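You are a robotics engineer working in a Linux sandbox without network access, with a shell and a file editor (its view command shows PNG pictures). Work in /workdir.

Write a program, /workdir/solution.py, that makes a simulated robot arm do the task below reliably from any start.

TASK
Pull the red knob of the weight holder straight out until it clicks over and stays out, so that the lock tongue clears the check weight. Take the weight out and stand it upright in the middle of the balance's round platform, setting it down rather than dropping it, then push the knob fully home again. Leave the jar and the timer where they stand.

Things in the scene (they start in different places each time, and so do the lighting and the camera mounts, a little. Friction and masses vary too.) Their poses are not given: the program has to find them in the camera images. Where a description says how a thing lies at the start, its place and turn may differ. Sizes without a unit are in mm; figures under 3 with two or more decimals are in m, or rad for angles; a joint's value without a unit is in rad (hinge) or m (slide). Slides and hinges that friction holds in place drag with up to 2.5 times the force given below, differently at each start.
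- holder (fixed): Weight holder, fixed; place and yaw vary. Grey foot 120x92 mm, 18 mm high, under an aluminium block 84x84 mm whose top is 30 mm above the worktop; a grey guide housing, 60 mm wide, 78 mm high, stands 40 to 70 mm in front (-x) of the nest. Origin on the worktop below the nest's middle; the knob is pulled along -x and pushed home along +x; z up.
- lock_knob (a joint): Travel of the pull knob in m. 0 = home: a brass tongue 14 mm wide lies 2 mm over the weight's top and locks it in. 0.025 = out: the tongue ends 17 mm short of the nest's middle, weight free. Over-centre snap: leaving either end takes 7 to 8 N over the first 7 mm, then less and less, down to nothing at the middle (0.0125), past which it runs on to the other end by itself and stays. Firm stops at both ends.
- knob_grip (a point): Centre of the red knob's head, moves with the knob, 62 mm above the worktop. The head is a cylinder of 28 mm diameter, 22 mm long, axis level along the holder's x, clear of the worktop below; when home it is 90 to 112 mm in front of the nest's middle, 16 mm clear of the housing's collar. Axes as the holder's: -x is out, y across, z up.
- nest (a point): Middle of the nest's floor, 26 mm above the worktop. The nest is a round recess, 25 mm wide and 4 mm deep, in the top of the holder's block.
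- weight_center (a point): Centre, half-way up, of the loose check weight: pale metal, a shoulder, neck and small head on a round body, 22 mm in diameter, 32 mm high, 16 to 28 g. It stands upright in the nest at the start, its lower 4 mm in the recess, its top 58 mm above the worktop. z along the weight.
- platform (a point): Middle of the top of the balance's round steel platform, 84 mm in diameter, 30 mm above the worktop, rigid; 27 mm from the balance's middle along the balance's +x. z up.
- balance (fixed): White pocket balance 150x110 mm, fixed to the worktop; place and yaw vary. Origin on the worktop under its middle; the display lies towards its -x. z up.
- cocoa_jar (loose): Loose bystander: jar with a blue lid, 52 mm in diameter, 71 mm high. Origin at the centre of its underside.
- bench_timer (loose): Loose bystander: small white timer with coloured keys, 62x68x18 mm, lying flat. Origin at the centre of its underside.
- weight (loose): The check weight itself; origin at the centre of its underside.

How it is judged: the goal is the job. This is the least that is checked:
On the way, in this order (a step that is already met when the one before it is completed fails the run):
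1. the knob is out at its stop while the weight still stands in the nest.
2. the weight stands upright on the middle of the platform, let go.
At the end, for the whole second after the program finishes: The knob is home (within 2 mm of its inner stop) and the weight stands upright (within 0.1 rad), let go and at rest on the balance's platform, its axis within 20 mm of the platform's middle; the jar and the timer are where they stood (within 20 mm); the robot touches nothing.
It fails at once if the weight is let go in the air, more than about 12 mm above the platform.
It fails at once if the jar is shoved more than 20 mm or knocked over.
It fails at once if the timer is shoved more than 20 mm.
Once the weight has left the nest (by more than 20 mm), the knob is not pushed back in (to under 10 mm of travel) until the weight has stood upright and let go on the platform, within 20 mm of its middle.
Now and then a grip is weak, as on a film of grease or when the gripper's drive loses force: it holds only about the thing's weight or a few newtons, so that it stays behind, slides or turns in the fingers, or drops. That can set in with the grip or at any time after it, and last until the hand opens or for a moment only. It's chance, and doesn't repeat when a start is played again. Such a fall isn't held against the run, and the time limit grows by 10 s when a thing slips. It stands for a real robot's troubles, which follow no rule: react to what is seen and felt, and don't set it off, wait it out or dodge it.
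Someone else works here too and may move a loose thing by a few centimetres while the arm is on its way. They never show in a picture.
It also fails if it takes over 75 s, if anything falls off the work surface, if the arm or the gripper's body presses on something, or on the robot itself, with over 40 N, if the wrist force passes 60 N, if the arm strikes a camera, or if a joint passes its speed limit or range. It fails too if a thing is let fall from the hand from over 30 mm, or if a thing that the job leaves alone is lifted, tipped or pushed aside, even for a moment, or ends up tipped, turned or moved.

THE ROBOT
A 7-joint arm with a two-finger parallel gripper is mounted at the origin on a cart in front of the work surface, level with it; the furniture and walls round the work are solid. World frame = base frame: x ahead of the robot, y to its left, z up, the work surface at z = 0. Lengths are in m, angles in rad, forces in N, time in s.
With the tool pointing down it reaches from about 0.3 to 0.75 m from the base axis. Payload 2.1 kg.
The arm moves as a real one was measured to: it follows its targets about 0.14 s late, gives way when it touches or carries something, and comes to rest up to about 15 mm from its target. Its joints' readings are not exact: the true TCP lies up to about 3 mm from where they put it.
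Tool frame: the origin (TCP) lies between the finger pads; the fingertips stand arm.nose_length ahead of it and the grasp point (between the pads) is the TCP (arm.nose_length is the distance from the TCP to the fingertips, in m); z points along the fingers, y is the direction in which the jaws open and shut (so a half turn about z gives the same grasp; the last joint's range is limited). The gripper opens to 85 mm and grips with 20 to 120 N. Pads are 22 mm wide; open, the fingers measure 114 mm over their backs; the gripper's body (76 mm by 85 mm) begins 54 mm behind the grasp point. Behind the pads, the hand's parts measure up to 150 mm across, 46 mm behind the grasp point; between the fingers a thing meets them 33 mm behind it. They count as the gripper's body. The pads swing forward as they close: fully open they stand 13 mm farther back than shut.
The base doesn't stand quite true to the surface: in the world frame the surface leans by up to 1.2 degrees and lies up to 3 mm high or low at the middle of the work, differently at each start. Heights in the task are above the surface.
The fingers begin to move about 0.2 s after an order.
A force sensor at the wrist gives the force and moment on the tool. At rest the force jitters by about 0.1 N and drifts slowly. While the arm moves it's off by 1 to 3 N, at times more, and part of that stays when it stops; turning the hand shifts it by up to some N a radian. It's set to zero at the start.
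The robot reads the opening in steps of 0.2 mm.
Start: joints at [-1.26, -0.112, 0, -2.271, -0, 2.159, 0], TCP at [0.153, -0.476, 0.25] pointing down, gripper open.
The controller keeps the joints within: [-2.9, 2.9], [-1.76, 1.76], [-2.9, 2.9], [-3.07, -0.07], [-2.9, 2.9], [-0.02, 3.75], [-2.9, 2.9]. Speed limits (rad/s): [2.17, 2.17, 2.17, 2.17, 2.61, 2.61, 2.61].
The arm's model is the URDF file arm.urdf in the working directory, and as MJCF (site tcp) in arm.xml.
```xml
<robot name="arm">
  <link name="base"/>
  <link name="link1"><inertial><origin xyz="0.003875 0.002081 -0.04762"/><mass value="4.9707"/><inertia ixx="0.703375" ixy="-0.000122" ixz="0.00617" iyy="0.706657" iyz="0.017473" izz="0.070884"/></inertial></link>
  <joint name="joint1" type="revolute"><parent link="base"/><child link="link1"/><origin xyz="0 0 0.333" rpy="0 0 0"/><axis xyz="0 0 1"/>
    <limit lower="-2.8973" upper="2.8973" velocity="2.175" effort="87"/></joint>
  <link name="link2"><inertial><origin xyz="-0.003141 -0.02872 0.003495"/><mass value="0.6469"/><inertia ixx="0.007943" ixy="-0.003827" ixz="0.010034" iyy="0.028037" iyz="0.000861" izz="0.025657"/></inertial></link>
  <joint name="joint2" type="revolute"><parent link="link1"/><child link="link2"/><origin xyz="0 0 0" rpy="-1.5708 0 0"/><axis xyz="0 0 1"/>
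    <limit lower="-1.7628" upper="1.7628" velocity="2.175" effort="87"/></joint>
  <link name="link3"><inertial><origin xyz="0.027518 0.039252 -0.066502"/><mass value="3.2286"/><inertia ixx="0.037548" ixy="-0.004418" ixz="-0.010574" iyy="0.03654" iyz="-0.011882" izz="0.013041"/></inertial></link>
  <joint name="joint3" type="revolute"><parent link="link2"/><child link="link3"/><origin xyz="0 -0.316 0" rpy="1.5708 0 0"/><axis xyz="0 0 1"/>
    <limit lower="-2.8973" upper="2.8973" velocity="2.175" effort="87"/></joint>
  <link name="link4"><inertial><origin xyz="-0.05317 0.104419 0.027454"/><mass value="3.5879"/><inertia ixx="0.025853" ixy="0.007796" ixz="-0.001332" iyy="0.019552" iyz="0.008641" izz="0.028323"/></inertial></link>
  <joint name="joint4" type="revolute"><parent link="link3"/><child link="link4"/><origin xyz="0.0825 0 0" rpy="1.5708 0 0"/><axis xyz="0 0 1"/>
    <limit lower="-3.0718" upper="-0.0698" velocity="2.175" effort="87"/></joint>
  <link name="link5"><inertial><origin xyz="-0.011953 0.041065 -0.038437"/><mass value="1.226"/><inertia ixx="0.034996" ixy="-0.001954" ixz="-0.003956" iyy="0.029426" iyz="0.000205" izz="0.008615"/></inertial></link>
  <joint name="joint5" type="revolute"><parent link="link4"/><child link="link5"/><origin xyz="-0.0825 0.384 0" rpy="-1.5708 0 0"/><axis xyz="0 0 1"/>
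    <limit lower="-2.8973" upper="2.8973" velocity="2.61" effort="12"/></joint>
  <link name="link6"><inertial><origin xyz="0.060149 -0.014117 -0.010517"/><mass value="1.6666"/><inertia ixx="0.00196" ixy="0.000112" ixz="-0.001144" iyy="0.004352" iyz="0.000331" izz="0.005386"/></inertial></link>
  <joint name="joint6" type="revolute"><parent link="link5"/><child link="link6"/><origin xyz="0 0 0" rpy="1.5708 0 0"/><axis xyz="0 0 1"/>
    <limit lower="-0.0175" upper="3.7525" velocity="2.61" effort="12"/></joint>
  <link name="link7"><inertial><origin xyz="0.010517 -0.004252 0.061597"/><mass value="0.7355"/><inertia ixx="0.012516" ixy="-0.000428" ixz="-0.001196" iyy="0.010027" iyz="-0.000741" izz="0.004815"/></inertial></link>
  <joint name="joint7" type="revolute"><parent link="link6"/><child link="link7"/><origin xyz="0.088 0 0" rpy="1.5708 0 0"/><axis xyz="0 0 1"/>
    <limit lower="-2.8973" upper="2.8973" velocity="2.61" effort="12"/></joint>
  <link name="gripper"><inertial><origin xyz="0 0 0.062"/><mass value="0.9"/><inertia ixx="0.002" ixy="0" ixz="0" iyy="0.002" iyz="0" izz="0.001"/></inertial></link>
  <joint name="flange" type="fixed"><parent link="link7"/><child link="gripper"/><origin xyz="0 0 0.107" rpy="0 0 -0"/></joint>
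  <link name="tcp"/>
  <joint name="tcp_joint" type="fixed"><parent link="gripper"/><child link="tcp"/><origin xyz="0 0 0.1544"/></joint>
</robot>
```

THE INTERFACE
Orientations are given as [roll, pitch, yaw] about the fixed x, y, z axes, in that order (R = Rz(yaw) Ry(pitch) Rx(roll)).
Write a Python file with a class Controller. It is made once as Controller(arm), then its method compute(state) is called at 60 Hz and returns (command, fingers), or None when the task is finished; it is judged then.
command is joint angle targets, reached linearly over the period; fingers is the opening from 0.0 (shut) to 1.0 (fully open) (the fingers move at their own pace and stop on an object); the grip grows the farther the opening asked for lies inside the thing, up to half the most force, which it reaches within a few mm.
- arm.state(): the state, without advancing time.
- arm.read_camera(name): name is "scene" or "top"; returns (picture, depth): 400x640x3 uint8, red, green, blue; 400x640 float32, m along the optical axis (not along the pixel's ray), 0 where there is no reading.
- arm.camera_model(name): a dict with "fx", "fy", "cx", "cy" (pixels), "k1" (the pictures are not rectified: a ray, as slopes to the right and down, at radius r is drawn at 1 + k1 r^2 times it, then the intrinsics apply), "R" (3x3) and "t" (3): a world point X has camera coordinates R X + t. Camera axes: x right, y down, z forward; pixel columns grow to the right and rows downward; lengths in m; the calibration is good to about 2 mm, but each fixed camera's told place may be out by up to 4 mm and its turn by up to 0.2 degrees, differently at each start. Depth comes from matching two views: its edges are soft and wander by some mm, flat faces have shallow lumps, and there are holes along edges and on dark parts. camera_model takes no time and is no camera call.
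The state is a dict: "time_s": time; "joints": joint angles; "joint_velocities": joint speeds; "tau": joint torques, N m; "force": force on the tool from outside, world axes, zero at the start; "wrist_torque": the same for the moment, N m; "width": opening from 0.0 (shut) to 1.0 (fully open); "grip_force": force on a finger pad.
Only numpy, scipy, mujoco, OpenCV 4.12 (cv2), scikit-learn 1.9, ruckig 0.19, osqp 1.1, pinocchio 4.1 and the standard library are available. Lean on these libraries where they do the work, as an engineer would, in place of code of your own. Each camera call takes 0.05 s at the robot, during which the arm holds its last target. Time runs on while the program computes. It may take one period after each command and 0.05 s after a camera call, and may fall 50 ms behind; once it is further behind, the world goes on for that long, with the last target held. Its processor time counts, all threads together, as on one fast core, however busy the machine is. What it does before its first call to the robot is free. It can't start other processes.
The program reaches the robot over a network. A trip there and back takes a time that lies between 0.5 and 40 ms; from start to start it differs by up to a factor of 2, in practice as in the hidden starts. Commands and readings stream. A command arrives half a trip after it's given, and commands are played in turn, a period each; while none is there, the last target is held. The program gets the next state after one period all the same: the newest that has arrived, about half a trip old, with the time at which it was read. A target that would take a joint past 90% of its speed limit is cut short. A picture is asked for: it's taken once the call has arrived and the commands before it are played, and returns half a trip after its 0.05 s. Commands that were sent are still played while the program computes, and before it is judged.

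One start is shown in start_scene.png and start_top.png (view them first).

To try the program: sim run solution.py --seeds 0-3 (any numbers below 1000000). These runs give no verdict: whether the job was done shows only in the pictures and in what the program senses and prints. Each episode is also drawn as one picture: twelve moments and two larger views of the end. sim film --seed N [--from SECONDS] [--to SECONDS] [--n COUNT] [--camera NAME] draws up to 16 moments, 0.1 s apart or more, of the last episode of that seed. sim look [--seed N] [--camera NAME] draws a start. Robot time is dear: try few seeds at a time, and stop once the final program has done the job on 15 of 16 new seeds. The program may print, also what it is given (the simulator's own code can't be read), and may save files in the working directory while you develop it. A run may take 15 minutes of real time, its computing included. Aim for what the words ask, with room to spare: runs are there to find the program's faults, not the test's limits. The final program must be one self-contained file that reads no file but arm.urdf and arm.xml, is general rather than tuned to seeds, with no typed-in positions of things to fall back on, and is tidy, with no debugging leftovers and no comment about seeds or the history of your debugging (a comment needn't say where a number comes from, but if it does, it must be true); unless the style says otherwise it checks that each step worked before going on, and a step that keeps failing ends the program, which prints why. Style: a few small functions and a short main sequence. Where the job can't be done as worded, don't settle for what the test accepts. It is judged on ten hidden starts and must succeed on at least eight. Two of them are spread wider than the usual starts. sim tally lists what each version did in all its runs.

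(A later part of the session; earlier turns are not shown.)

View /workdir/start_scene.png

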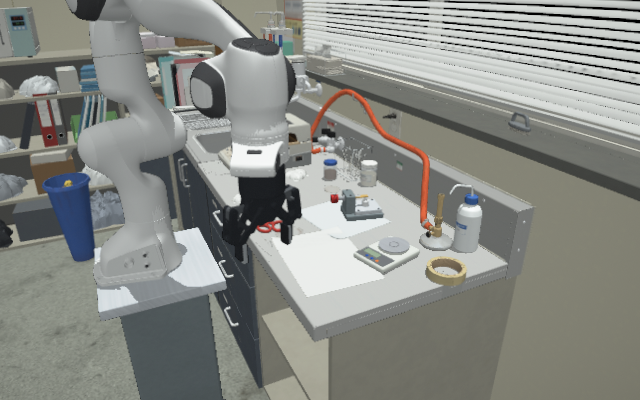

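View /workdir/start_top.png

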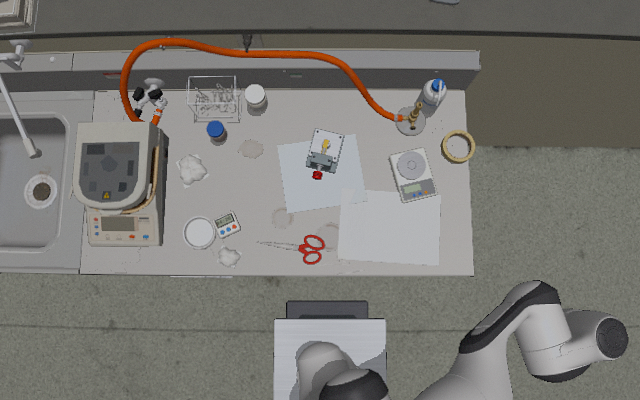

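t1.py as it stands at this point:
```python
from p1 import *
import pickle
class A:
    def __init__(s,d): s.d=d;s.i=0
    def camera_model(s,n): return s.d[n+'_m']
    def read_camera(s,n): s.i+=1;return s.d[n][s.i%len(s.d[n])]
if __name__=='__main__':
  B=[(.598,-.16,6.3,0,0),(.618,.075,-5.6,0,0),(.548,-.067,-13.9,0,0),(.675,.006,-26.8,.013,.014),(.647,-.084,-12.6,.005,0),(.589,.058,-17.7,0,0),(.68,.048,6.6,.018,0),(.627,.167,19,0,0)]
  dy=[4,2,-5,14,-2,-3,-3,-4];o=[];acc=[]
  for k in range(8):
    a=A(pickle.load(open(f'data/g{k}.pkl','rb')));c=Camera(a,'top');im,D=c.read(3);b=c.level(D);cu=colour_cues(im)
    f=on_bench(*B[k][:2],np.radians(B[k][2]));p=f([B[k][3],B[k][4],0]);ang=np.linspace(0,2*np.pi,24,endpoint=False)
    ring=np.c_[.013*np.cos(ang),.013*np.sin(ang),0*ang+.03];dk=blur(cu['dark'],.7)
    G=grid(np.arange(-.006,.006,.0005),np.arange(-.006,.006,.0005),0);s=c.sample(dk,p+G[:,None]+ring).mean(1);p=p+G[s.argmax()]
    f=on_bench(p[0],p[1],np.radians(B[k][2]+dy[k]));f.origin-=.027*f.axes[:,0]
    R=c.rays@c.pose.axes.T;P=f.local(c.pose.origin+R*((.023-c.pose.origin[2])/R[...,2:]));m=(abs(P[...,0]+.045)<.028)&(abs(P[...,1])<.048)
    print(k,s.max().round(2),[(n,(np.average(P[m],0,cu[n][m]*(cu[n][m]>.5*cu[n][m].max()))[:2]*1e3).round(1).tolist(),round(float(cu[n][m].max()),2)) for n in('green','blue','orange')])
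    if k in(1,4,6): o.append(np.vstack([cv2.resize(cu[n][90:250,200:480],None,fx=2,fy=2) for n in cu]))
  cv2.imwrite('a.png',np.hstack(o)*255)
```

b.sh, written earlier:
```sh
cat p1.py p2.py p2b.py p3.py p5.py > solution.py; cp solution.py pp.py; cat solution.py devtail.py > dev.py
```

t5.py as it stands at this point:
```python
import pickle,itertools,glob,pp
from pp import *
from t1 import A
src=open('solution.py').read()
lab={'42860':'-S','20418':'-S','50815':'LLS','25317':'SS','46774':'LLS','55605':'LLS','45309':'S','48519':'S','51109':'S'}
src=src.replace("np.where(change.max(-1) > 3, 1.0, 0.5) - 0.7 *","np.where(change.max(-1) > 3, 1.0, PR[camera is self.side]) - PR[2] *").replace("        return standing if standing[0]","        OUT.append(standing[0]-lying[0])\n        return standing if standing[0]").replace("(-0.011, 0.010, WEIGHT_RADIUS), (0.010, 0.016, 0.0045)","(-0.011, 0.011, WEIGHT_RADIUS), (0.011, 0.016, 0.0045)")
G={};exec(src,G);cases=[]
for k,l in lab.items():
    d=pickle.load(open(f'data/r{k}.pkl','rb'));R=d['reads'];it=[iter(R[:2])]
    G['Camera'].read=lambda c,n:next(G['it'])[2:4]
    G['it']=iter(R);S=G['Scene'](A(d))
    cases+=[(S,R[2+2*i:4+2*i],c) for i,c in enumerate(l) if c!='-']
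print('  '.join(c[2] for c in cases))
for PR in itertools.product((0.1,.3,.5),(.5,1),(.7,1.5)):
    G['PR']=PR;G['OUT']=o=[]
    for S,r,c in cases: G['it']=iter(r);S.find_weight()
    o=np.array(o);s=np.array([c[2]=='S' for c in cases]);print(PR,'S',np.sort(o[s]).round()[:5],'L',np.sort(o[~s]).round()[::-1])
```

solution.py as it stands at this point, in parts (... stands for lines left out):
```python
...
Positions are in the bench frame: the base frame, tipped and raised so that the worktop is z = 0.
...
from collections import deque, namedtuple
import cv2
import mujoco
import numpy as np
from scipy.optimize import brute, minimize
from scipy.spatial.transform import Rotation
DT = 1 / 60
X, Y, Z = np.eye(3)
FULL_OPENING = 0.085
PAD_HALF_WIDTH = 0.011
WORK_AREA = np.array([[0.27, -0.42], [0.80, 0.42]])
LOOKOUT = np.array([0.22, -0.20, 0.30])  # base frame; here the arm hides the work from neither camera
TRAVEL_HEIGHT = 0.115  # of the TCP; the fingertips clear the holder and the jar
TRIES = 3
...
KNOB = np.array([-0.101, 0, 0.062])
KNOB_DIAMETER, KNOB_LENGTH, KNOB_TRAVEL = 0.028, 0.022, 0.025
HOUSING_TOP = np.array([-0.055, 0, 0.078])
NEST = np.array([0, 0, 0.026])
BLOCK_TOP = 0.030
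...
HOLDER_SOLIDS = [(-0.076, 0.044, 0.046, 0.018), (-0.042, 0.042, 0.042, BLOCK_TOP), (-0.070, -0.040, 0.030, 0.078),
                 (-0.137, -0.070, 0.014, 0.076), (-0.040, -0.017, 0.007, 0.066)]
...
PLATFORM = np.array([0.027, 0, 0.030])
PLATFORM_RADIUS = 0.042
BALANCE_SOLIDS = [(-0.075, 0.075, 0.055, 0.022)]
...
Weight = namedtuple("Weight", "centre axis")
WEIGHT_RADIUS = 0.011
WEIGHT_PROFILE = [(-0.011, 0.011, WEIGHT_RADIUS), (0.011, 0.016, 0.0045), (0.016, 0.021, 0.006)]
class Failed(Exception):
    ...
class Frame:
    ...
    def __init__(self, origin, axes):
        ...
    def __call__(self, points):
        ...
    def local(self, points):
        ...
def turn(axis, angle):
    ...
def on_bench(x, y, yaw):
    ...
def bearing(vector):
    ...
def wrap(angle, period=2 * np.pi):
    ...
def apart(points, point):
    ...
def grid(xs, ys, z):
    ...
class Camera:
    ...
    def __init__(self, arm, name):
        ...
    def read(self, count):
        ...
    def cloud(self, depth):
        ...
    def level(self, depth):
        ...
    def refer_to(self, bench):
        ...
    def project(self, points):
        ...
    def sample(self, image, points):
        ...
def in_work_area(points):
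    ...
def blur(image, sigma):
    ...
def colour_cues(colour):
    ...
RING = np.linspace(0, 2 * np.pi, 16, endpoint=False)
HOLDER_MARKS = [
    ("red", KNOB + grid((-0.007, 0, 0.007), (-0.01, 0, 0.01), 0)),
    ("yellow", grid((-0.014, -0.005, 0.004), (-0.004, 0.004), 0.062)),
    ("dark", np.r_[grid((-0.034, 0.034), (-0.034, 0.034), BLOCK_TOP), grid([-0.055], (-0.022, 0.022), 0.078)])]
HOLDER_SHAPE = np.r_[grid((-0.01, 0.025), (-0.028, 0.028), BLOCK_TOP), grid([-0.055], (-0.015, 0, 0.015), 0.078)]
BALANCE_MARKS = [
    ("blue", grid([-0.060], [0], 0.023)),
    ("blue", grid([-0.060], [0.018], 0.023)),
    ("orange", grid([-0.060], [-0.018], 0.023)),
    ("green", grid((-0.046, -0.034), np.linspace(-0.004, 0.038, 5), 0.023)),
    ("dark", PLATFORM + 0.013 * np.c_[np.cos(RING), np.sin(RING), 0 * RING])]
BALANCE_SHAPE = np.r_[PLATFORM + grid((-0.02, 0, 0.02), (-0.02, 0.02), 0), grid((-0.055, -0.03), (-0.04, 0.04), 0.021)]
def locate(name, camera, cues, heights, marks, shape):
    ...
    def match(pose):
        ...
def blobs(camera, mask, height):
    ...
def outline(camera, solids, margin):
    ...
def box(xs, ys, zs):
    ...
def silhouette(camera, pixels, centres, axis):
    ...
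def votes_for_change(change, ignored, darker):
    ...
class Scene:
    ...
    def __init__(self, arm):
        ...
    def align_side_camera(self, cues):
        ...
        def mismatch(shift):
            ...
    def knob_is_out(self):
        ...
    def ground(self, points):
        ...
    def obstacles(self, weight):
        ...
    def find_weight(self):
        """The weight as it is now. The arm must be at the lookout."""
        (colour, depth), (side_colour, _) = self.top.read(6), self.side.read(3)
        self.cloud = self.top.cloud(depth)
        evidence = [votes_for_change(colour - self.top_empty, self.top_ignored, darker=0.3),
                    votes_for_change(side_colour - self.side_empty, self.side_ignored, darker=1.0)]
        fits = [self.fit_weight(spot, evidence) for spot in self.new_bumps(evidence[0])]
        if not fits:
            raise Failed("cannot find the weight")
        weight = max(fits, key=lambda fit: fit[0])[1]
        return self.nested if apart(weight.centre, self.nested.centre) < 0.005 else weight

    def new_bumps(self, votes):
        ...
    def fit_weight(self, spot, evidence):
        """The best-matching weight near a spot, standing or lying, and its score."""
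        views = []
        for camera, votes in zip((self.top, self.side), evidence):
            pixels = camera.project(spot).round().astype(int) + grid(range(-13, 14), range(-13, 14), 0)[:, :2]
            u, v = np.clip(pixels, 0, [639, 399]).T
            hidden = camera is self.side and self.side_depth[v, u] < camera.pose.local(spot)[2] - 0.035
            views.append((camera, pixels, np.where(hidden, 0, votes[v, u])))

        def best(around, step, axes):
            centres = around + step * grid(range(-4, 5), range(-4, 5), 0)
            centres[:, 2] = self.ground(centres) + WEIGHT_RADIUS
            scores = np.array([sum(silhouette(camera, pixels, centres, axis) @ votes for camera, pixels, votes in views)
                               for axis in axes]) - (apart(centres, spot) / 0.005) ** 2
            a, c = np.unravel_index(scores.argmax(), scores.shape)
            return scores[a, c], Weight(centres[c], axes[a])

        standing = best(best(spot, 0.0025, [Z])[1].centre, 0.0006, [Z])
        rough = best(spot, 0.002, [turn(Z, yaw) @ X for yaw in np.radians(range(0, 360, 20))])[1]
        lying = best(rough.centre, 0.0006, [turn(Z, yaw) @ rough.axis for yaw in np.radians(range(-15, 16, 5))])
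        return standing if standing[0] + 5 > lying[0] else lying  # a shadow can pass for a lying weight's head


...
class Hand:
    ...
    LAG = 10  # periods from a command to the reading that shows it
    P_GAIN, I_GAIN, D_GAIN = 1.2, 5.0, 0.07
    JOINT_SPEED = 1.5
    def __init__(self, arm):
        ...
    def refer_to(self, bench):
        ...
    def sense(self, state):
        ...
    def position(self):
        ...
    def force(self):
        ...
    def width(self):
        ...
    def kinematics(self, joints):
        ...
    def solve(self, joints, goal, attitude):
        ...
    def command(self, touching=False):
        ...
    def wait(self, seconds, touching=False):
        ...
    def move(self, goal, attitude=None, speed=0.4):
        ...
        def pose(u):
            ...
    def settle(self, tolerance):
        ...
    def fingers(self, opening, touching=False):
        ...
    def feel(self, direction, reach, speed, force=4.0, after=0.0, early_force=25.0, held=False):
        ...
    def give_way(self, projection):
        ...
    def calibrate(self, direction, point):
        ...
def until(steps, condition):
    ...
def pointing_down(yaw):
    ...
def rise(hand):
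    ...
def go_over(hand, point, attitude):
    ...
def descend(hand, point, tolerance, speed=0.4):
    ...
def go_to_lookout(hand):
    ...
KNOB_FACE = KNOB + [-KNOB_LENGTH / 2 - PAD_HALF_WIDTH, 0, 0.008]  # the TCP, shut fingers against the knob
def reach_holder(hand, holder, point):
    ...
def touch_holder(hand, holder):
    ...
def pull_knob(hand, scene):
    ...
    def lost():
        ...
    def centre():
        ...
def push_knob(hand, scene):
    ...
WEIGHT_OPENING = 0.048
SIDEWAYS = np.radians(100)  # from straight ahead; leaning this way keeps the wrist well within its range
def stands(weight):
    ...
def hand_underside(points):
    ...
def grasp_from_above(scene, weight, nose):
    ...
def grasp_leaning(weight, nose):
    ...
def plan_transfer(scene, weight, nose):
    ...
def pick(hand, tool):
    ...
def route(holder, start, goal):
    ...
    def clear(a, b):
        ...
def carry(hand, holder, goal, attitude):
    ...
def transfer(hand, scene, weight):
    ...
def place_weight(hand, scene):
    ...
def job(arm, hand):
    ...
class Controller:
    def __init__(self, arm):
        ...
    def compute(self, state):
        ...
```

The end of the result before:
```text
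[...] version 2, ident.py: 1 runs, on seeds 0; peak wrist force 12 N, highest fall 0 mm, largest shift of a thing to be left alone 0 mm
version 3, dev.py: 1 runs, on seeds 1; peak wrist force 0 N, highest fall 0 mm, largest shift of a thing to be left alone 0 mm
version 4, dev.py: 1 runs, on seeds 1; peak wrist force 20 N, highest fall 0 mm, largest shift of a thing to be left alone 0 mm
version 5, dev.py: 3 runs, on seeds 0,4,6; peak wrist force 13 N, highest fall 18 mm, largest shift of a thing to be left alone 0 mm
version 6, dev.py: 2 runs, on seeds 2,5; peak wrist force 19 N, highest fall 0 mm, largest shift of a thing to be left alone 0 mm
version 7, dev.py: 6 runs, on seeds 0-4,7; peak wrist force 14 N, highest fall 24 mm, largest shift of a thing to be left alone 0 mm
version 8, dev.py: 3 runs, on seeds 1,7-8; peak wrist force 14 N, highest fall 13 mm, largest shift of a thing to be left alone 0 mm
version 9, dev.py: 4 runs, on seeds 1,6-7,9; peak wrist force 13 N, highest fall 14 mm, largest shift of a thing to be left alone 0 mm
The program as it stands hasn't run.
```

```bash
cd /workdir; python3 - <<'E'
s=open('p2b.py').read()
a='''        return standing if standing[0] + 5 > lying[0] else lying  # a shadow can pass for a lying weight's head'''
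assert a in s
s=s.replace(a,'''        score, weight = standing if standing[0] + 5 > lying[0] else lying  # a shadow can pass for a lying head

        # Much change round the spot means that it is part of a bigger thing that has been moved.
        _, pixels, votes = views[0]
        around = np.linalg.norm(pixels - self.top.project(spot), axis=1) > 8
        return score - 2 * np.maximum(votes[around], 0).sum(), weight''')
open('p2b.py','w').write(s)
E
sh b.sh; cat > t6.py <<'E'
import pickle,pp
from pp import *
from t1 import A
rng=np.random.default_rng(0);bad=n=extra=0
fw=Scene.fit_weight
def f(s,*a):
    r=fw(s,*a);SC.append(round(r[0]));return r
Scene.fit_weight=f
for k in '42860 20418 50815 25317 46774 55605'.split():
    d=pickle.load(open(f'data/r{k}.pkl','rb'));R=d['reads'];Camera.read=lambda c,n:next(it)[2:4]
    it=iter(R);S=Scene(A(d));SC=[];w0=S.find_weight();print(k,SC,end=' ')
    for j in range(12):
        r=list(R[2]);col,dep=r[2].copy(),r[3].copy();du,dv=rng.integers(-14,15,2)
        sl=np.s_[115:260,185:255];M=np.float32([[1,0,du],[0,1,dv]])
        H=S.top.cloud(R[2][3])[...,2];m=np.zeros((400,640),np.uint8);m[sl]=np.nan_to_num(H[sl],nan=1)>.006;m=cv2.dilate(cv2.morphologyEx(m,cv2.MORPH_OPEN,np.ones((5,5))),np.ones((5,5)))
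        m2=cv2.warpAffine(m,M,(640,400))>0;col[m>0]=np.median(col[sl].reshape(-1,3),0);base=dep+np.nan_to_num(H);dep[m>0]=base[m>0]
        col[m2]=cv2.warpAffine(r[2],M,(640,400))[m2];dep[m2]=(base-cv2.warpAffine(H.astype(np.float32),M,(640,400)))[m2]
        it=iter([(0,0,col,dep),R[3]]);SC=[];w=S.find_weight();n+=1;bad+=apart(w.centre,w0.centre)>.005
        if len(SC)>1:print(SC,end=' ')
    print()
print(bad,n)
E
python3 t6.py; cat solution.py | wc -l; python3 -m pyflakes solution.py; awk 'length>120' solution.py
```

```text
42860 [34] [34, -98] [-321, 34] [-396, 34] [34, -424, -240] [34, -261, -151] [34, -144] [34, -252] [34, -149] 
20418 [-12] [-12, -175, -185] [-12, -241] [-12, -159] [-12, -150] [-12, -216, -272] [-12, -227, -291] [-235, -12, -209] [-12, -340] [-12, -287, -251] [-12, -196, -192] [-12, -120, -341, -270, -181] 
50815 [66] [66, -473, -190, -221] [66, -131] [66, -319] [66, -360, -252, -222] [66, -156] [66, -152] [66, -328, -159] [66, -186] [66, -125] [-252, 66, -199, -296] 
25317 [16] [-94, 16] [16, -92] [16, -397, -119] [-56, -146, 16, -156, -184] [16, -132, -285] [16, -127] [-21, -133, 16, -205] [16, -143] [16, -123, -112] [16, -199, -359] [16, -155] 
46774 [89] [-81, 89] [-134, 89, -188] [-136, 89, -159] [89, -348] [-141, 89] [89, -387] [-175, 89] [-178, 89] 
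55605 [58] [-369, -93, 58, -202, -294] [-606, -81, 58] [-575, 58] [58, -231] [-640, -121, 58, -228] [58, -242] [-561, -105, 58, -134] [58, -254, -506] [-61, 58, -248] [-307, 58, -212, -177, -167, -149] 
0 72
804
```

```bash
cd /workdir; python3 - <<'E'
s=open('p2b.py').read()
a='''        if not fits:
            raise Failed("cannot find the weight")
        weight = max(fits, key=lambda fit: fit[0])[1]
'''
assert a in s
s=s.replace(a,'''        score, weight = max(fits, key=lambda fit: fit[0], default=(-np.inf, None))
        if score < -50:
            raise Failed("cannot find the weight")
''')
open('p2b.py','w').write(s)
E
sh b.sh; sed -n 1,400p solution.py
```

```bash
cd /workdir; sleep 1; sed -n '401,$p' solution.py
```

```text
"""Unlock the weight holder, stand the check weight on the balance, lock the holder again.

Positions are in the bench frame: the base frame, tipped and raised so that the worktop is z = 0.
The top camera finds the holder and the balance; touching the holder removes the offset between
camera and arm. Steps are generators that yield one arm command per period.
"""
from collections import deque, namedtuple

import cv2
import mujoco
import numpy as np
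from scipy.optimize import brute, minimize
from scipy.spatial.transform import Rotation

DT = 1 / 60
X, Y, Z = np.eye(3)
FULL_OPENING = 0.085
PAD_HALF_WIDTH = 0.011
WORK_AREA = np.array([[0.27, -0.42], [0.80, 0.42]])
LOOKOUT = np.array([0.22, -0.20, 0.30])  # base frame; here the arm hides the work from neither camera
TRAVEL_HEIGHT = 0.115  # of the TCP; the fingertips clear the holder and the jar
TRIES = 3

# Holder frame, knob home.
KNOB = np.array([-0.101, 0, 0.062])
KNOB_DIAMETER, KNOB_LENGTH, KNOB_TRAVEL = 0.028, 0.022, 0.025
HOUSING_TOP = np.array([-0.055, 0, 0.078])
NEST = np.array([0, 0, 0.026])
BLOCK_TOP = 0.030
# Foot, block, housing, knob and tongue when out: from x, to x, half width, top.
HOLDER_SOLIDS = [(-0.076, 0.044, 0.046, 0.018), (-0.042, 0.042, 0.042, BLOCK_TOP), (-0.070, -0.040, 0.030, 0.078),
                 (-0.137, -0.070, 0.014, 0.076), (-0.040, -0.017, 0.007, 0.066)]

# Balance frame.
PLATFORM = np.array([0.027, 0, 0.030])
PLATFORM_RADIUS = 0.042
BALANCE_SOLIDS = [(-0.075, 0.075, 0.055, 0.022)]

# The weight's centre is taken one radius above its underside, so that it is equally high
# standing or lying; its axis points to the head. Body, neck and head: from, to, radius.
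Weight = namedtuple("Weight", "centre axis")
WEIGHT_RADIUS = 0.011
WEIGHT_PROFILE = [(-0.011, 0.011, WEIGHT_RADIUS), (0.011, 0.016, 0.0045), (0.016, 0.021, 0.006)]


class Failed(Exception):
    """The job cannot go on."""


class Frame:
    """A rigid frame; calling it takes its own coordinates to its parent's."""

    def __init__(self, origin, axes):
        self.origin, self.axes = np.array(origin, float), axes

    def __call__(self, points):
        return np.asarray(points) @ self.axes.T + self.origin

    def local(self, points):
        return (np.asarray(points) - self.origin) @ self.axes


def turn(axis, angle):
    return Rotation.from_rotvec(axis * angle).as_matrix()


def on_bench(x, y, yaw):
    return Frame([x, y, 0], turn(Z, yaw))


def bearing(vector):
    return np.arctan2(vector[1], vector[0])


def wrap(angle, period=2 * np.pi):
    return (angle + period / 2) % period - period / 2


def apart(points, point):
    """Level distance."""
    return np.linalg.norm((points - point)[..., :2], axis=-1)


def grid(xs, ys, z):
    return np.array([[x, y, z] for x in xs for y in ys])


# ---------------------------------------------------------------- seeing

class Camera:
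    """A fixed camera: pictures, projection and point clouds."""

    def __init__(self, arm, name):
        self.arm, self.name = arm, name
        model = arm.camera_model(name)
        self.focal = np.array([model["fx"], model["fy"]])
        self.centre = np.array([model["cx"], model["cy"]])
        self.k1 = model["k1"]
        axes = np.array(model["R"]).T
        self.pose = Frame(-axes @ model["t"], axes)
        drawn = (np.dstack(np.meshgrid(np.arange(640), np.arange(400))) - self.centre) / self.focal
        slope = drawn
        for _ in range(5):
            slope = drawn / (1 + self.k1 * (slope ** 2).sum(-1, keepdims=True))
        self.rays = np.dstack([slope, np.ones((400, 640))]).astype(np.float32)

    def read(self, count):
        """Colour and depth, each the mean of several pictures; depth is NaN in holes."""
        colours, depths = zip(*(self.arm.read_camera(self.name) for _ in range(count)))
        seen = np.count_nonzero(depths, axis=0)
        depth = np.where(seen > count / 2, np.sum(depths, 0) / np.maximum(seen, 1), np.nan)
        return np.mean(colours, 0, dtype=np.float32), depth.astype(np.float32)

    def cloud(self, depth):
        return self.pose(self.rays * depth[..., None])

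    def level(self, depth):
        """Fit the worktop, refer the camera to it, and return the bench frame."""
        points = self.cloud(depth)[::2, ::2]
        points = points[in_work_area(points) & (np.abs(points[..., 2]) < 0.025)]
        if len(points) < 500:
            raise Failed(f"the {self.name} camera does not see the worktop")
        terms, near = np.c_[points[:, :2], np.ones(len(points))], slice(None)
        for band in (0.010, 0.005, 0.003, 0.003):
            plane = np.linalg.lstsq(terms[near], points[near, 2], rcond=None)[0]
            near = np.abs(terms @ plane - points[:, 2]) < band
        bench = Frame(plane[2] * Z, turn(X, plane[1]) @ turn(Y, -plane[0]))
        self.refer_to(bench)
        return bench

    def refer_to(self, bench):
        self.pose = Frame(bench.local(self.pose.origin), bench.axes.T @ self.pose.axes)

    def project(self, points):
        p = self.pose.local(points)
        slope = p[..., :2] / p[..., 2:]
        return slope * (1 + self.k1 * (slope ** 2).sum(-1, keepdims=True)) * self.focal + self.centre

    def sample(self, image, points):
        """The image's values where the points are drawn."""
        pixels = self.project(points).astype(np.float32)
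        values = cv2.remap(image, pixels.reshape(-1, pixels.shape[-2], 2), None, cv2.INTER_LINEAR)
        return values.reshape(pixels.shape[:-1] + image.shape[2:])


def in_work_area(points):
    return np.all((points[..., :2] > WORK_AREA[0]) & (points[..., :2] < WORK_AREA[1]), axis=-1)


def blur(image, sigma):
    return cv2.GaussianBlur(image.astype(np.float32), (0, 0), sigma)


def colour_cues(colour):
    """Images that are high where a pixel is of the named kind, whatever the brightness."""
    r, g, b = cv2.split(colour / (colour.mean(-1, keepdims=True) + 10))
    grey = colour.mean(-1)
    dark = cv2.morphologyEx(grey, cv2.MORPH_BLACKHAT, np.ones((5, 5), np.uint8))
    cues = {"red": r - 2 * np.maximum(g, b) + np.minimum(g, b), "yellow": 2 * (np.minimum(r, g) - b),
            "green": 6 * (g - np.maximum(r, b)), "blue": 2 * (b - r), "orange": 1.5 * (r - b),
            "dark": 3 * dark / (grey + dark + 1)}
    return {name: np.clip(cue, 0, 1) for name, cue in cues.items()}


# What the top camera sees of a fixture: (cue, points) marks, the first a single small blob,
# and points on its upper faces.
RING = np.linspace(0, 2 * np.pi, 16, endpoint=False)
HOLDER_MARKS = [
    ("red", KNOB + grid((-0.007, 0, 0.007), (-0.01, 0, 0.01), 0)),
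    ("yellow", grid((-0.014, -0.005, 0.004), (-0.004, 0.004), 0.062)),
    ("dark", np.r_[grid((-0.034, 0.034), (-0.034, 0.034), BLOCK_TOP), grid([-0.055], (-0.022, 0.022), 0.078)])]
HOLDER_SHAPE = np.r_[grid((-0.01, 0.025), (-0.028, 0.028), BLOCK_TOP), grid([-0.055], (-0.015, 0, 0.015), 0.078)]
BALANCE_MARKS = [
    ("blue", grid([-0.060], [0], 0.023)),
    ("blue", grid([-0.060], [0.018], 0.023)),
    ("orange", grid([-0.060], [-0.018], 0.023)),
    ("green", grid((-0.046, -0.034), np.linspace(-0.004, 0.038, 5), 0.023)),
    ("dark", PLATFORM + 0.013 * np.c_[np.cos(RING), np.sin(RING), 0 * RING])]
BALANCE_SHAPE = np.r_[PLATFORM + grid((-0.02, 0, 0.02), (-0.02, 0.02), 0), grid((-0.055, -0.03), (-0.04, 0.04), 0.021)]


def locate(name, camera, cues, heights, marks, shape):
    """The frame of a fixture: the place and yaw at which its marks and shape match best."""
    soft = {cue: blur(cues[cue], 0.9) for cue, _ in marks}

    def match(pose):
        frame = on_bench(*pose)
        misfit = camera.sample(heights, frame(shape)) - shape[:, 2]
        return (np.mean([camera.sample(soft[cue], frame(points)).mean() for cue, points in marks]),
                np.exp(-(misfit / 0.015) ** 2).mean())

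    cue, anchor = marks[0][0], marks[0][1].mean(0)
    guesses = []
    for blob in blobs(camera, cues[cue] > 0.4, anchor[2]):
        if in_work_area(blob):
            guesses += [(*(blob - turn(Z, yaw) @ anchor)[:2], yaw) for yaw in np.radians(np.arange(-180, 180, 6))]
    if not guesses:
        raise Failed(f"no {name} in the top picture")
    guess = np.array(max(guesses, key=lambda pose: np.prod(match(pose))))
    simplex = guess + np.r_[[[0, 0, 0]], np.diag([0.002, 0.002, 0.04])]
    pose = minimize(lambda p: -match(p)[0], guess, method="Nelder-Mead",
                    options={"initial_simplex": simplex, "xatol": 2e-4}).x
    colour_match, shape_match = match(pose)
    if colour_match < 0.2 or shape_match < 0.6:
        raise Failed(f"nothing in the top picture looks like the {name}")
    return on_bench(*pose)


def blobs(camera, mask, height):
    """The centres of a mask's patches, as points at the given height."""
    _, _, _, centres = cv2.connectedComponentsWithStats(mask.astype(np.uint8))
    points = []
    for centre in centres[1:]:
        ray = camera.pose.axes @ cv2.getRectSubPix(camera.rays, (1, 1), tuple(centre))[0, 0]
        points.append(camera.pose.origin + ray * (height - camera.pose.origin[2]) / ray[2])
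    return points


def outline(camera, solids, margin):
    """Mask of the pixels on which convex solids are drawn, grown by a margin in pixels."""
    mask = np.zeros(camera.rays.shape[:2], np.uint8)
    for corners in solids:
        cv2.fillConvexPoly(mask, cv2.convexHull(camera.project(corners).round().astype(np.int32)), 1)
    return cv2.dilate(mask, np.ones((2 * margin + 1,) * 2, np.uint8))


def box(xs, ys, zs):
    return np.concatenate([grid(xs, ys, z) for z in zs])


def silhouette(camera, pixels, centres, axis):
    """How far each pixel is covered by the weight, for each of several places of its centre."""
    middle = centres.mean(0)
    scale = camera.focal[0] / camera.pose.local(middle)[2]
    sight = (middle - camera.pose.origin) / np.linalg.norm(middle - camera.pose.origin)
    drawn = (camera.project(middle + 0.01 * axis) - camera.project(middle)) / 0.01
    stretch = np.linalg.norm(drawn) + 1e-9
    offset = pixels - camera.project(centres)[:, None]
    along, across = offset @ drawn / stretch, np.abs(offset @ [-drawn[1], drawn[0]]) / stretch
    inside = -np.inf
    for low, high, radius in WEIGHT_PROFILE:
        bulge = abs(axis @ sight) * np.sqrt(np.maximum((radius * scale) ** 2 - across ** 2, 0))
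        lengthwise = np.minimum(along - low * stretch, high * stretch - along) + bulge
        inside = np.maximum(inside, np.minimum(radius * scale - across, lengthwise))
    return np.clip(inside + 0.5, 0, 1)


def votes_for_change(change, ignored, darker):
    """Per pixel, how much speaks for a new thing there; `darker` weighs what may be only its shadow."""
    changed = np.clip((np.abs(change).max(-1) - 3) / 5, 0, 1)
    return np.where(ignored, 0, changed * np.where(change.max(-1) > 3, 1.0, darker) - 1.5 * (1 - changed))


class Scene:
    """The two fixtures, and the weight, which is found by what has changed since the first look."""

    def __init__(self, arm):
        self.top, self.side = Camera(arm, "top"), Camera(arm, "scene")
        (colour, depth), (side_colour, self.side_depth) = self.top.read(6), self.side.read(3)
        self.bench = self.top.level(depth)
        self.side.refer_to(self.bench)
        self.cloud = self.top.cloud(depth)
        cues, heights = colour_cues(colour), np.nan_to_num(self.cloud[..., 2]).astype(np.float32)
        self.holder = locate("holder", self.top, cues, heights, HOLDER_MARKS, HOLDER_SHAPE)
        self.balance = locate("balance", self.top, cues, heights, BALANCE_MARKS, BALANCE_SHAPE)
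        self.platform = self.balance(PLATFORM)
        self.align_side_camera(colour_cues(side_colour))
        self.nested = Weight(self.holder(NEST + WEIGHT_RADIUS * Z), Z)

        # The first look as background. The weight and the tongue over it are painted out of the top view;
        # what they hide from the side is unknown, and the parts that move with the knob are ignored.
        locked = self.holder(box((-0.017, 0.012), (-0.012, 0.012), (NEST[2], 0.064)))
        moving = [self.holder(box((-0.138, -0.070), (-0.014, 0.014), (0.048, 0.076))),
                  self.holder(box((-0.040, -0.017), (-0.007, 0.007), (0.058, 0.066)))]
        self.top_empty = cv2.inpaint(colour.round().astype(np.uint8), outline(self.top, [locked], 1), 3,
                                     cv2.INPAINT_TELEA)
        self.empty_heights = np.where(outline(self.top, [locked], 3), BLOCK_TOP, self.cloud[..., 2])
        self.side_empty = side_colour
        self.top_ignored, self.side_ignored = outline(self.top, moving, 1), outline(self.side, moving + [locked], 1)

    def align_side_camera(self, cues):
        """Shift the side camera's picture so that the fixtures' colours lie where the top camera found them."""
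        marks = [(blur(cues[cue], 0.9), frame(points))
                 for frame, listed in ((self.holder, HOLDER_MARKS), (self.balance, BALANCE_MARKS))
                 for cue, points in listed if cue != "dark"]
        told = self.side.centre

        def mismatch(shift):
            self.side.centre = told + shift
            return -sum(self.side.sample(image, points).mean() for image, points in marks)

        self.side.centre = told + brute(mismatch, [(-6, 6)] * 2, Ns=13)

    def knob_is_out(self):
        red = colour_cues(self.side.read(1)[0])["red"]
        home, out = (self.side.sample(red, self.holder(HOLDER_MARKS[0][1] - travel * X)).mean()
                     for travel in (0, KNOB_TRAVEL))
        if max(home, out) < 0.2:
            raise Failed("cannot see the knob")
        return out > home

    def ground(self, points):
        """Height of the fixtures, or of the worktop, at the points."""
        height = np.zeros(np.shape(points)[:-1])
        for frame, solids in ((self.holder, HOLDER_SOLIDS), (self.balance, BALANCE_SOLIDS)):
            x, y, _ = np.moveaxis(frame.local(points), -1, 0)
            for back, front, half_width, top in solids:
                height = np.where((back < x) & (x < front) & (np.abs(y) < half_width), top, height)
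        return np.where(apart(points, self.platform) < PLATFORM_RADIUS, PLATFORM[2], height)

    def obstacles(self, weight):
        """Points on top of whatever stands round the weight."""
        offsets = np.arange(-0.09, 0.09, 0.003)
        known = weight.centre + grid(offsets, offsets, 0)
        known[:, 2] = self.ground(known)
        seen = self.cloud[(apart(self.cloud, weight.centre) < 0.09) & (self.cloud[..., 2] > 0.012)]
        on_fixture = self.ground(seen[:, None] + grid((-0.012, 0.012), (-0.012, 0.012), 0)).any(1)
        return np.r_[known, seen[~on_fixture & (apart(seen, weight.centre) > 0.028)]]

    def find_weight(self):
        """The weight as it is now. The arm must be at the lookout."""
        (colour, depth), (side_colour, _) = self.top.read(6), self.side.read(3)
        self.cloud = self.top.cloud(depth)
        evidence = [votes_for_change(colour - self.top_empty, self.top_ignored, darker=0.3),
                    votes_for_change(side_colour - self.side_empty, self.side_ignored, darker=1.0)]
        fits = [self.fit_weight(spot, evidence) for spot in self.new_bumps(evidence[0])]
        score, weight = max(fits, key=lambda fit: fit[0], default=(-np.inf, None))
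        if score < -50:
            raise Failed("cannot find the weight")
        return self.nested if apart(weight.centre, self.nested.centre) < 0.005 else weight

    def new_bumps(self, votes):
        """Places where something of the weight's size has appeared in the top camera's depth."""
        rise = np.nan_to_num(self.cloud[..., 2] - self.empty_heights)
        rise = blur(np.where(in_work_area(self.cloud) & (votes != 0), rise, 0), 1.5)
        count, labels, stats, _ = cv2.connectedComponentsWithStats((rise > 0.007).astype(np.uint8))
        changed, spots = blur(votes > -0.75, 1.5), []
        for label in range(1, count):
            if stats[label, cv2.CC_STAT_AREA] >= 8 and stats[label, 2:4].max() <= 17:
                patch = labels == label
                if changed[patch].mean() > 0.35 and rise[patch].max() < 0.035:
                    spots.append(np.nanmean(self.cloud[patch], 0))
        return spots

    def fit_weight(self, spot, evidence):
        """The best-matching weight near a spot, standing or lying, and its score."""
        views = []
        for camera, votes in zip((self.top, self.side), evidence):
            pixels = camera.project(spot).round().astype(int) + grid(range(-13, 14), range(-13, 14), 0)[:, :2]
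            u, v = np.clip(pixels, 0, [639, 399]).T
            hidden = camera is self.side and self.side_depth[v, u] < camera.pose.local(spot)[2] - 0.035
            views.append((camera, pixels, np.where(hidden, 0, votes[v, u])))

        def best(around, step, axes):
            centres = around + step * grid(range(-4, 5), range(-4, 5), 0)
            centres[:, 2] = self.ground(centres) + WEIGHT_RADIUS
            scores = np.array([sum(silhouette(camera, pixels, centres, axis) @ votes for camera, pixels, votes in views)
                               for axis in axes]) - (apart(centres, spot) / 0.005) ** 2
            a, c = np.unravel_index(scores.argmax(), scores.shape)
            return scores[a, c], Weight(centres[c], axes[a])

        standing = best(best(spot, 0.0025, [Z])[1].centre, 0.0006, [Z])
        rough = best(spot, 0.002, [turn(Z, yaw) @ X for yaw in np.radians(range(0, 360, 20))])[1]
        lying = best(rough.centre, 0.0006, [turn(Z, yaw) @ rough.axis for yaw in np.radians(range(-15, 16, 5))])
        score, weight = standing if standing[0] + 5 > lying[0] else lying  # a shadow can pass for a lying head

        # Much change round the spot means that it is part of a bigger thing that has been moved.
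        _, pixels, votes = views[0]
        around = np.linalg.norm(pixels - self.top.project(spot), axis=1) > 8
        return score - 2 * np.maximum(votes[around], 0).sum(), weight


# ---------------------------------------------------------------- moving

class Hand:
    """Cartesian motion of the gripper, with feedback on the joints against the arm's friction."""

    LAG = 10  # periods from a command to the reading that shows it
    P_GAIN, I_GAIN, D_GAIN = 1.2, 5.0, 0.07
    JOINT_SPEED = 1.5

    def __init__(self, arm):
        self.model = mujoco.MjModel.from_xml_path("arm.xml")
        self.data = mujoco.MjData(self.model)
        self.limits = self.model.jnt_range.T + [[0.05], [-0.05]]
        self.nose = arm.nose_length
        self.opening = FULL_OPENING
        self.forces = deque([np.zeros(3)], maxlen=8)
        self.force_zero = np.zeros(3)
        self.trim = np.zeros(7)
        self.sense(arm.state())
        self.plan = deque([np.array(self.state["joints"])] * (self.LAG + 1), maxlen=self.LAG + 1)
        self.refer_to(Frame(np.zeros(3), np.eye(3)))

    def refer_to(self, bench):
        """Work in this frame from now on, without moving."""
        self.bench = bench
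        self.goal, self.attitude, _ = self.kinematics(self.plan[-1])

    def sense(self, state):
```

```text
        self.state = state
        self.forces.append(np.array(state["force"]))

    @property
    def position(self):
        return self.kinematics(self.state["joints"])[0]

    @property
    def force(self):
        return (self.forces[-1] + self.forces[-2]) / 2 - self.force_zero

    @property
    def width(self):
        return self.state["width"] * FULL_OPENING

    def kinematics(self, joints):
        """The TCP's position, attitude and Jacobian, in the bench frame."""
        self.data.qpos[:] = joints
        mujoco.mj_kinematics(self.model, self.data)
        mujoco.mj_comPos(self.model, self.data)
        site, to_bench = self.data.site("tcp"), self.bench.axes.T
        linear, angular = np.zeros((2, 3, 7))
        mujoco.mj_jacSite(self.model, self.data, linear, angular, site.id)
        return (self.bench.local(site.xpos), to_bench @ site.xmat.reshape(3, 3),
                np.r_[to_bench @ linear, to_bench @ angular])

    def solve(self, joints, goal, attitude):
        """Inverse kinematics from joints close by, easing the elbow towards upright."""
        for _ in range(2):
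            position, now, jacobian = self.kinematics(joints)
            error = np.r_[goal - position, Rotation.from_matrix(attitude @ now.T).as_rotvec()]
            inverse = jacobian.T @ np.linalg.inv(jacobian @ jacobian.T + 1e-4 * np.eye(6))
            ease = -0.02 * joints[2] * np.eye(7)[2]
            joints = joints + ease + inverse @ (error - jacobian @ ease)
        if np.any(joints != np.clip(joints, *self.limits)):
            raise Failed("a move is out of the arm's range")
        return joints

    def command(self, touching=False):
        """This period's command. The integral term rests while the hand is held by something."""
        if np.linalg.norm(self.force) > 40:
            raise Failed("the hand ran into something")
        joints = self.solve(self.plan[-1], self.goal, self.attitude)
        self.plan.append(joints)
        error = self.plan[0] - self.state["joints"]
        speed_error = (self.plan[1] - self.plan[0]) / DT - self.state["joint_velocities"]
        if not touching:
            self.trim = np.clip(self.trim + self.I_GAIN * DT * np.clip(error, -0.015, 0.015), -0.06, 0.06)
        target = joints + self.trim + self.P_GAIN * error + self.D_GAIN * speed_error
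        return np.clip(target, *self.limits), self.opening / FULL_OPENING

    def wait(self, seconds, touching=False):
        for _ in range(round(seconds / DT)):
            yield self.command(touching)

    def move(self, goal, attitude=None, speed=0.4):
        """A smooth straight move, at no more than this mean speed and slow enough for every joint."""
        start, facing = self.goal, self.attitude
        spin = Rotation.from_matrix((facing if attitude is None else attitude) @ facing.T).as_rotvec()

        def pose(u):
            share = u ** 3 * (10 - 15 * u + 6 * u ** 2)
            return start + share * (goal - start), turn(spin, share) @ facing

        rehearsal = [self.plan[-1]]
        for u in np.linspace(0, 1, 17)[1:]:
            rehearsal.append(self.solve(rehearsal[-1], *pose(u)))
        distance = np.linalg.norm(goal - start)
        duration = max(distance / speed, np.sqrt(distance / 0.12), 0.2,
                       16 * np.abs(np.diff(rehearsal, axis=0)).max() / self.JOINT_SPEED)
        for u in np.linspace(0, 1, round(duration / DT) + 1)[1:]:
            self.goal, self.attitude = pose(u)
            yield self.command()

    def settle(self, tolerance):
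        """Give the hand time to arrive, then take the force reading as zero."""
        yield from self.wait(0.25)
        yield from until(self.wait(1.5), lambda: np.linalg.norm(self.position - self.goal) < tolerance)
        self.force_zero = np.mean(self.forces, 0)

    def fingers(self, opening, touching=False):
        """Set the opening and wait until the fingers have got there or stopped on something."""
        travel = abs(opening - self.width)
        self.opening = opening
        yield from self.wait(0.3 + travel / 0.12, touching)

    def feel(self, direction, reach, speed, force=4.0, after=0.0, early_force=25.0, held=False):
        """Creep until something resists; returns whether anything did.

        For the first stretch, `after` long, only `early_force` counts. A held hand gives way sideways.
        """
        start = self.position
        for _ in range(round((reach + 0.02) / speed / DT)):
            resistance, gone = -self.force @ direction, (self.position - start) @ direction
            if resistance > (early_force if after and gone < after else force):
                self.goal = self.goal + direction * ((self.position - self.goal) @ direction)
                return True
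            if gone > reach:
                break
            self.goal = self.goal + direction * speed * DT
            yield self.give_way(np.eye(3) - np.outer(direction, direction)) if held else self.command()
        return False

    def give_way(self, projection):
        """This period's command, following the projected force."""
        self.goal = self.goal + np.clip(0.003 * projection @ self.force, -0.02, 0.02) * DT
        return self.command(touching=True)

    def calibrate(self, direction, point):
        """Shift the bench frame so that, along this direction, the TCP is now at the point."""
        shift = direction * ((self.position - point) @ direction)
        if np.linalg.norm(shift) > 0.018:
            raise Failed("the holder is not where the camera saw it")
        self.bench = Frame(self.bench(shift), self.bench.axes)
        self.goal = self.goal - shift


def until(steps, condition):
    """Run the steps, breaking off when the condition holds; returns whether it did."""
    for command in steps:
        yield command
        if condition():
            return True
    return False


def pointing_down(yaw):
    """Fingers down, the tool's x at this yaw, jaws across it."""
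    return turn(Z, yaw) @ turn(X, np.pi)


def rise(hand):
    if hand.goal[2] < TRAVEL_HEIGHT - 0.005:
        yield from hand.move(np.r_[hand.goal[:2], TRAVEL_HEIGHT])


def go_over(hand, point, attitude):
    """Rise clear of everything and cross to above the point."""
    yield from rise(hand)
    yield from hand.move(np.r_[point[:2], TRAVEL_HEIGHT], attitude)
    yield from hand.settle(0.004)


def descend(hand, point, tolerance, speed=0.4):
    """Come down to the point; returns False, backed off, if something is in the way."""
    if (yield from until(hand.move(point, speed=speed), lambda: hand.force[2] > 8)):
        yield from hand.move(hand.position + 0.01 * Z)
        return False
    yield from hand.settle(tolerance)
    return True


def go_to_lookout(hand):
    yield from rise(hand)
    yield from hand.move(hand.bench.local(LOOKOUT), hand.bench.axes.T @ pointing_down(bearing(LOOKOUT)))
    yield from hand.wait(0.3)


# ---------------------------------------------------------------- the knob

KNOB_FACE = KNOB + [-KNOB_LENGTH / 2 - PAD_HALF_WIDTH, 0, 0.008]  # the TCP, shut fingers against the knob


def reach_holder(hand, holder, point):
    """Bring the TCP down to a point of the holder frame, jaws across the knob's axis."""
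    for _ in range(TRIES):
        yield from go_over(hand, holder(point), pointing_down(bearing(holder.axes[:, 0])))
        if (yield from descend(hand, holder(point), 0.003)):
            return
    raise Failed("something is in the way at the holder")


def touch_holder(hand, holder):
    """Feel the housing's top and the knob's end, and correct the bench frame by them."""
    along, on_housing = holder.axes[:, 0], holder(HOUSING_TOP + hand.nose * Z)
    hand.opening = 0
    yield from go_over(hand, on_housing, pointing_down(bearing(along)))
    if not (yield from hand.feel(-Z, 0.035, speed=0.02)):
        raise Failed("did not feel the holder's housing")
    hand.calibrate(Z, on_housing)
    yield from reach_holder(hand, holder, KNOB_FACE - 0.016 * X)
    if not (yield from hand.feel(along, 0.032, speed=0.02)):
        raise Failed("did not feel the knob")
    hand.calibrate(along, holder(KNOB_FACE))
    yield from hand.move(holder(KNOB_FACE - 0.004 * X))


def pull_knob(hand, scene):
    """Pull the knob out. Gripping it also centres the hand, which corrects the bench frame sideways."""
    holder, grip = scene.holder, KNOB + 0.003 * Z
    along, across, _ = holder.axes.T
    yield from hand.fingers(KNOB_DIAMETER + 0.030)
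    yield from hand.move(holder(grip))
    yield from hand.settle(0.002)

    def lost():
        return hand.width < KNOB_DIAMETER - 0.005

    def centre():
        if not lost() and hand.width < KNOB_DIAMETER + 0.001:
            hand.calibrate(across, holder(KNOB))

    for _ in range(TRIES):
        hand.opening = KNOB_DIAMETER - 0.008
        for _ in range(round(0.9 / DT)):
            yield hand.give_way(np.eye(3) - np.outer(along, along))
        centre()
        yield from until(hand.feel(-along, KNOB_TRAVEL + 0.008, speed=0.025, force=7,
                                   after=KNOB_TRAVEL - 0.002, held=True), lost)
        centre()
        yield from hand.fingers(WEIGHT_OPENING, touching=True)
        yield from rise(hand)
        yield from hand.wait(0.1)
        if scene.knob_is_out():
            return
        print("The knob did not come out; gripping it again.")
        yield from reach_holder(hand, holder, grip)
    raise Failed("the knob will not stay out")


def push_knob(hand, scene):
    """Push the knob to its inner stop with the shut fingers, and leave it."""
    holder, run_up = scene.holder, KNOB_TRAVEL + 0.007
    hand.opening = 0
    for _ in range(TRIES):
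        yield from reach_holder(hand, holder, KNOB_FACE - run_up * X)
        stopped = yield from hand.feel(holder.axes[:, 0], run_up + 0.008, speed=0.025, force=5, after=run_up - 0.003)
        short = KNOB_FACE[0] - holder.local(hand.position)[0]
        yield from hand.move(holder(KNOB_FACE - 0.010 * X))
        yield from rise(hand)
        yield from hand.wait(0.3)
        if stopped and short < 0.003 and not scene.knob_is_out():
            return
        print("The knob is not home; pushing again.")
    raise Failed("the knob will not go home")


# ---------------------------------------------------------------- the weight

WEIGHT_OPENING = 0.048
SIDEWAYS = np.radians(100)  # from straight ahead; leaning this way keeps the wrist well within its range


def stands(weight):
    return weight.axis[2] > 0.5


def hand_underside(points):
    """Height of the half-open hand above its fingertips, over points of the tool frame."""
    x, y, _ = np.abs(points).T
    return np.select([(x < 0.013) & (y > 0.010) & (y < 0.040), (x < 0.020) & (y < 0.075), (x < 0.038) & (y < 0.045)],
                     [0, 0.040, 0.070], np.inf)


def grasp_from_above(scene, weight, nose):
    """The tool frame that reaches lowest on the weight without touching what is round it."""
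    floor, obstacles = weight.centre[2] - WEIGHT_RADIUS, scene.obstacles(weight)
    if stands(weight):
        first = bearing(scene.holder.axes[:, 0])
        options = [(weight.centre, first + turned) for turned in np.radians([0, 30, -30, 60, -60, 90])]
    else:
        first = bearing(weight.axis)
        options = [(weight.centre, first), (weight.centre + 0.005 * weight.axis, first + np.pi / 2)]
    grasps = []
    for shift in (0, 0.005, -0.005):
        for middle, yaw in options:
            attitude = pointing_down(bearing(middle) + wrap(yaw - bearing(middle), np.pi))
            tool = Frame(middle + shift * attitude[:, 0], attitude)
            tips = max(floor + 0.004, (obstacles[:, 2] - hand_underside(tool.local(obstacles))).max() + 0.002)
            tool.origin[2] = tips + nose
            grasps.append((round(tips - floor, 3), tool))
    height, tool = min(grasps, key=lambda grasp: grasp[0])
    if height > (0.016 if stands(weight) else 0.009):
        raise Failed("there is no room for the fingers round the weight")
    return tool


def grasp_leaning(weight, nose):
    """The tool frame leaning 45 degrees over a lying weight's head, the pads' corners just off the ground."""
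    attitude = turn(Z, bearing(-weight.axis)) @ turn(Y, -np.pi / 4) @ turn(X, np.pi)
    corner = weight.centre + 0.006 * weight.axis + (0.0025 - WEIGHT_RADIUS) * Z
    return Frame(corner + PAD_HALF_WIDTH * attitude[:, 0] - nose * attitude[:, 2], attitude)


def plan_transfer(scene, weight, nose):
    """How to grasp the weight, and the rotation to give it on its way to the platform.

    A lying weight is first laid on the platform, where there is room, with its head to one side.
    From there it is gripped by a hand that leans one way and stood up by leaning the other way.
    """
    if stands(weight):
        return grasp_from_above(scene, weight, nose), np.eye(3)
    ahead = bearing(scene.platform)
    head = wrap(bearing(weight.axis) - ahead)
    side = np.copysign(SIDEWAYS, head)
    if apart(weight.centre, scene.platform) < 0.02 and abs(side - head) < 0.3:
        swing = turn(np.cross(weight.axis, Z), np.pi / 2)
        return grasp_leaning(weight, nose), turn(Z, wrap(np.pi - side - head)) @ swing
    tool = grasp_from_above(scene, weight, nose)
    yaw = wrap(bearing(tool.axes[:, 0]) - ahead)
    turned = min(wrap(side - head), wrap(-side - head), key=lambda angle: abs(angle) + abs(yaw + angle))
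    return tool, turn(Z, turned)


def pick(hand, tool):
    """Close the fingers on the weight; returns whether they hold it firmly."""
    hand.opening = WEIGHT_OPENING
    yield from go_over(hand, tool.origin, tool.axes)
    if not ((yield from descend(hand, tool.origin + 0.008 * Z, 0.003))
            and (yield from descend(hand, tool.origin, 0.0013, speed=0.02))):
        return False
    for _ in range(2):
        yield from hand.fingers(0, touching=True)
        if hand.width > 0.015 and hand.state["grip_force"] > 20:
            return True
        print("The grip on the weight is not firm; letting go.")
        yield from hand.fingers(WEIGHT_OPENING, touching=True)
    return False


def route(holder, start, goal):
    """Waypoints at the goal's height round the holder's housing and knob, or else over them."""
    def clear(a, b):
        x, y, _ = holder.local(np.linspace(a, b, 50)).T
        return not np.any((-0.17 < x) & (x < -0.008) & (np.abs(y) < 0.07))

    lifted = np.r_[start[:2], goal[2]]
    beside = holder([0.005, np.copysign(0.075, holder.local(goal)[1]), goal[2]])
    for points in ([lifted, goal], [lifted, beside, goal]):
        if all(map(clear, points, points[1:])):
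            return points
    over = (HOUSING_TOP[2] - PLATFORM[2]) * Z
    return [lifted + over, goal + over, goal]


def carry(hand, holder, goal, attitude):
    lifted, *onward = route(holder, hand.goal, goal)
    yield from hand.move(lifted, speed=0.05)
    yield from hand.wait(0.25)
    for point in onward:
        yield from hand.move(point, attitude if point is onward[-1] else None, speed=0.1)
    yield from hand.settle(0.003)


def transfer(hand, scene, weight):
    """Take the weight to the middle of the platform and set it down, or give up if it is lost."""
    tool, rotation = plan_transfer(scene, weight, hand.nose)
    if not (yield from pick(hand, tool)):
        return
    resting = scene.platform + WEIGHT_RADIUS * Z + rotation @ (tool.origin - weight.centre)
    for clearance in (0.016, 0.036, 0.046):  # higher each time the weight slides down between the pads
        held = hand.width
        if not (yield from until(carry(hand, scene.holder, resting + clearance * Z, rotation @ tool.axes),
                                 lambda: hand.width < held - 0.004)):
            break
        print("The weight slipped.")
        yield from hand.wait(0.3)
        if hand.width < 0.003:
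            return
    if not (yield from hand.feel(-Z, clearance + 0.008, speed=0.012, force=3, after=clearance - 0.005, early_force=7)):
        if hand.width > 0.003:
            raise Failed("did not feel the platform under the weight")
    yield from hand.fingers(WEIGHT_OPENING, touching=True)


def place_weight(hand, scene):
    """Move the weight and look, until it is seen standing on the middle of the platform."""
    weight = scene.nested
    for _ in range(2 * TRIES):
        yield from transfer(hand, scene, weight)
        yield from go_to_lookout(hand)
        weight = scene.find_weight()
        off = apart(weight.centre, scene.platform)
        print(f"The weight {'stands' if stands(weight) else 'lies'} {off * 1000:.0f} mm from the platform's middle.")
        if stands(weight) and off < 0.010:
            return
    raise Failed("could not stand the weight on the platform")


# ---------------------------------------------------------------- the job

def job(arm, hand):
    yield from go_to_lookout(hand)
    scene = Scene(arm)
    hand.refer_to(scene.bench)
    yield from touch_holder(hand, scene.holder)
    yield from pull_knob(hand, scene)
    yield from place_weight(hand, scene)
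    yield from push_knob(hand, scene)
    print("Done: the weight is on the balance and the knob is home.")


class Controller:
    def __init__(self, arm):
        self.hand = Hand(arm)
        self.steps = job(arm, self.hand)

    def compute(self, state):
        self.hand.sense(state)
        try:
            return next(self.steps, None)
        except Failed as reason:
            print(f"Stopped: {reason}.")
            return None
```

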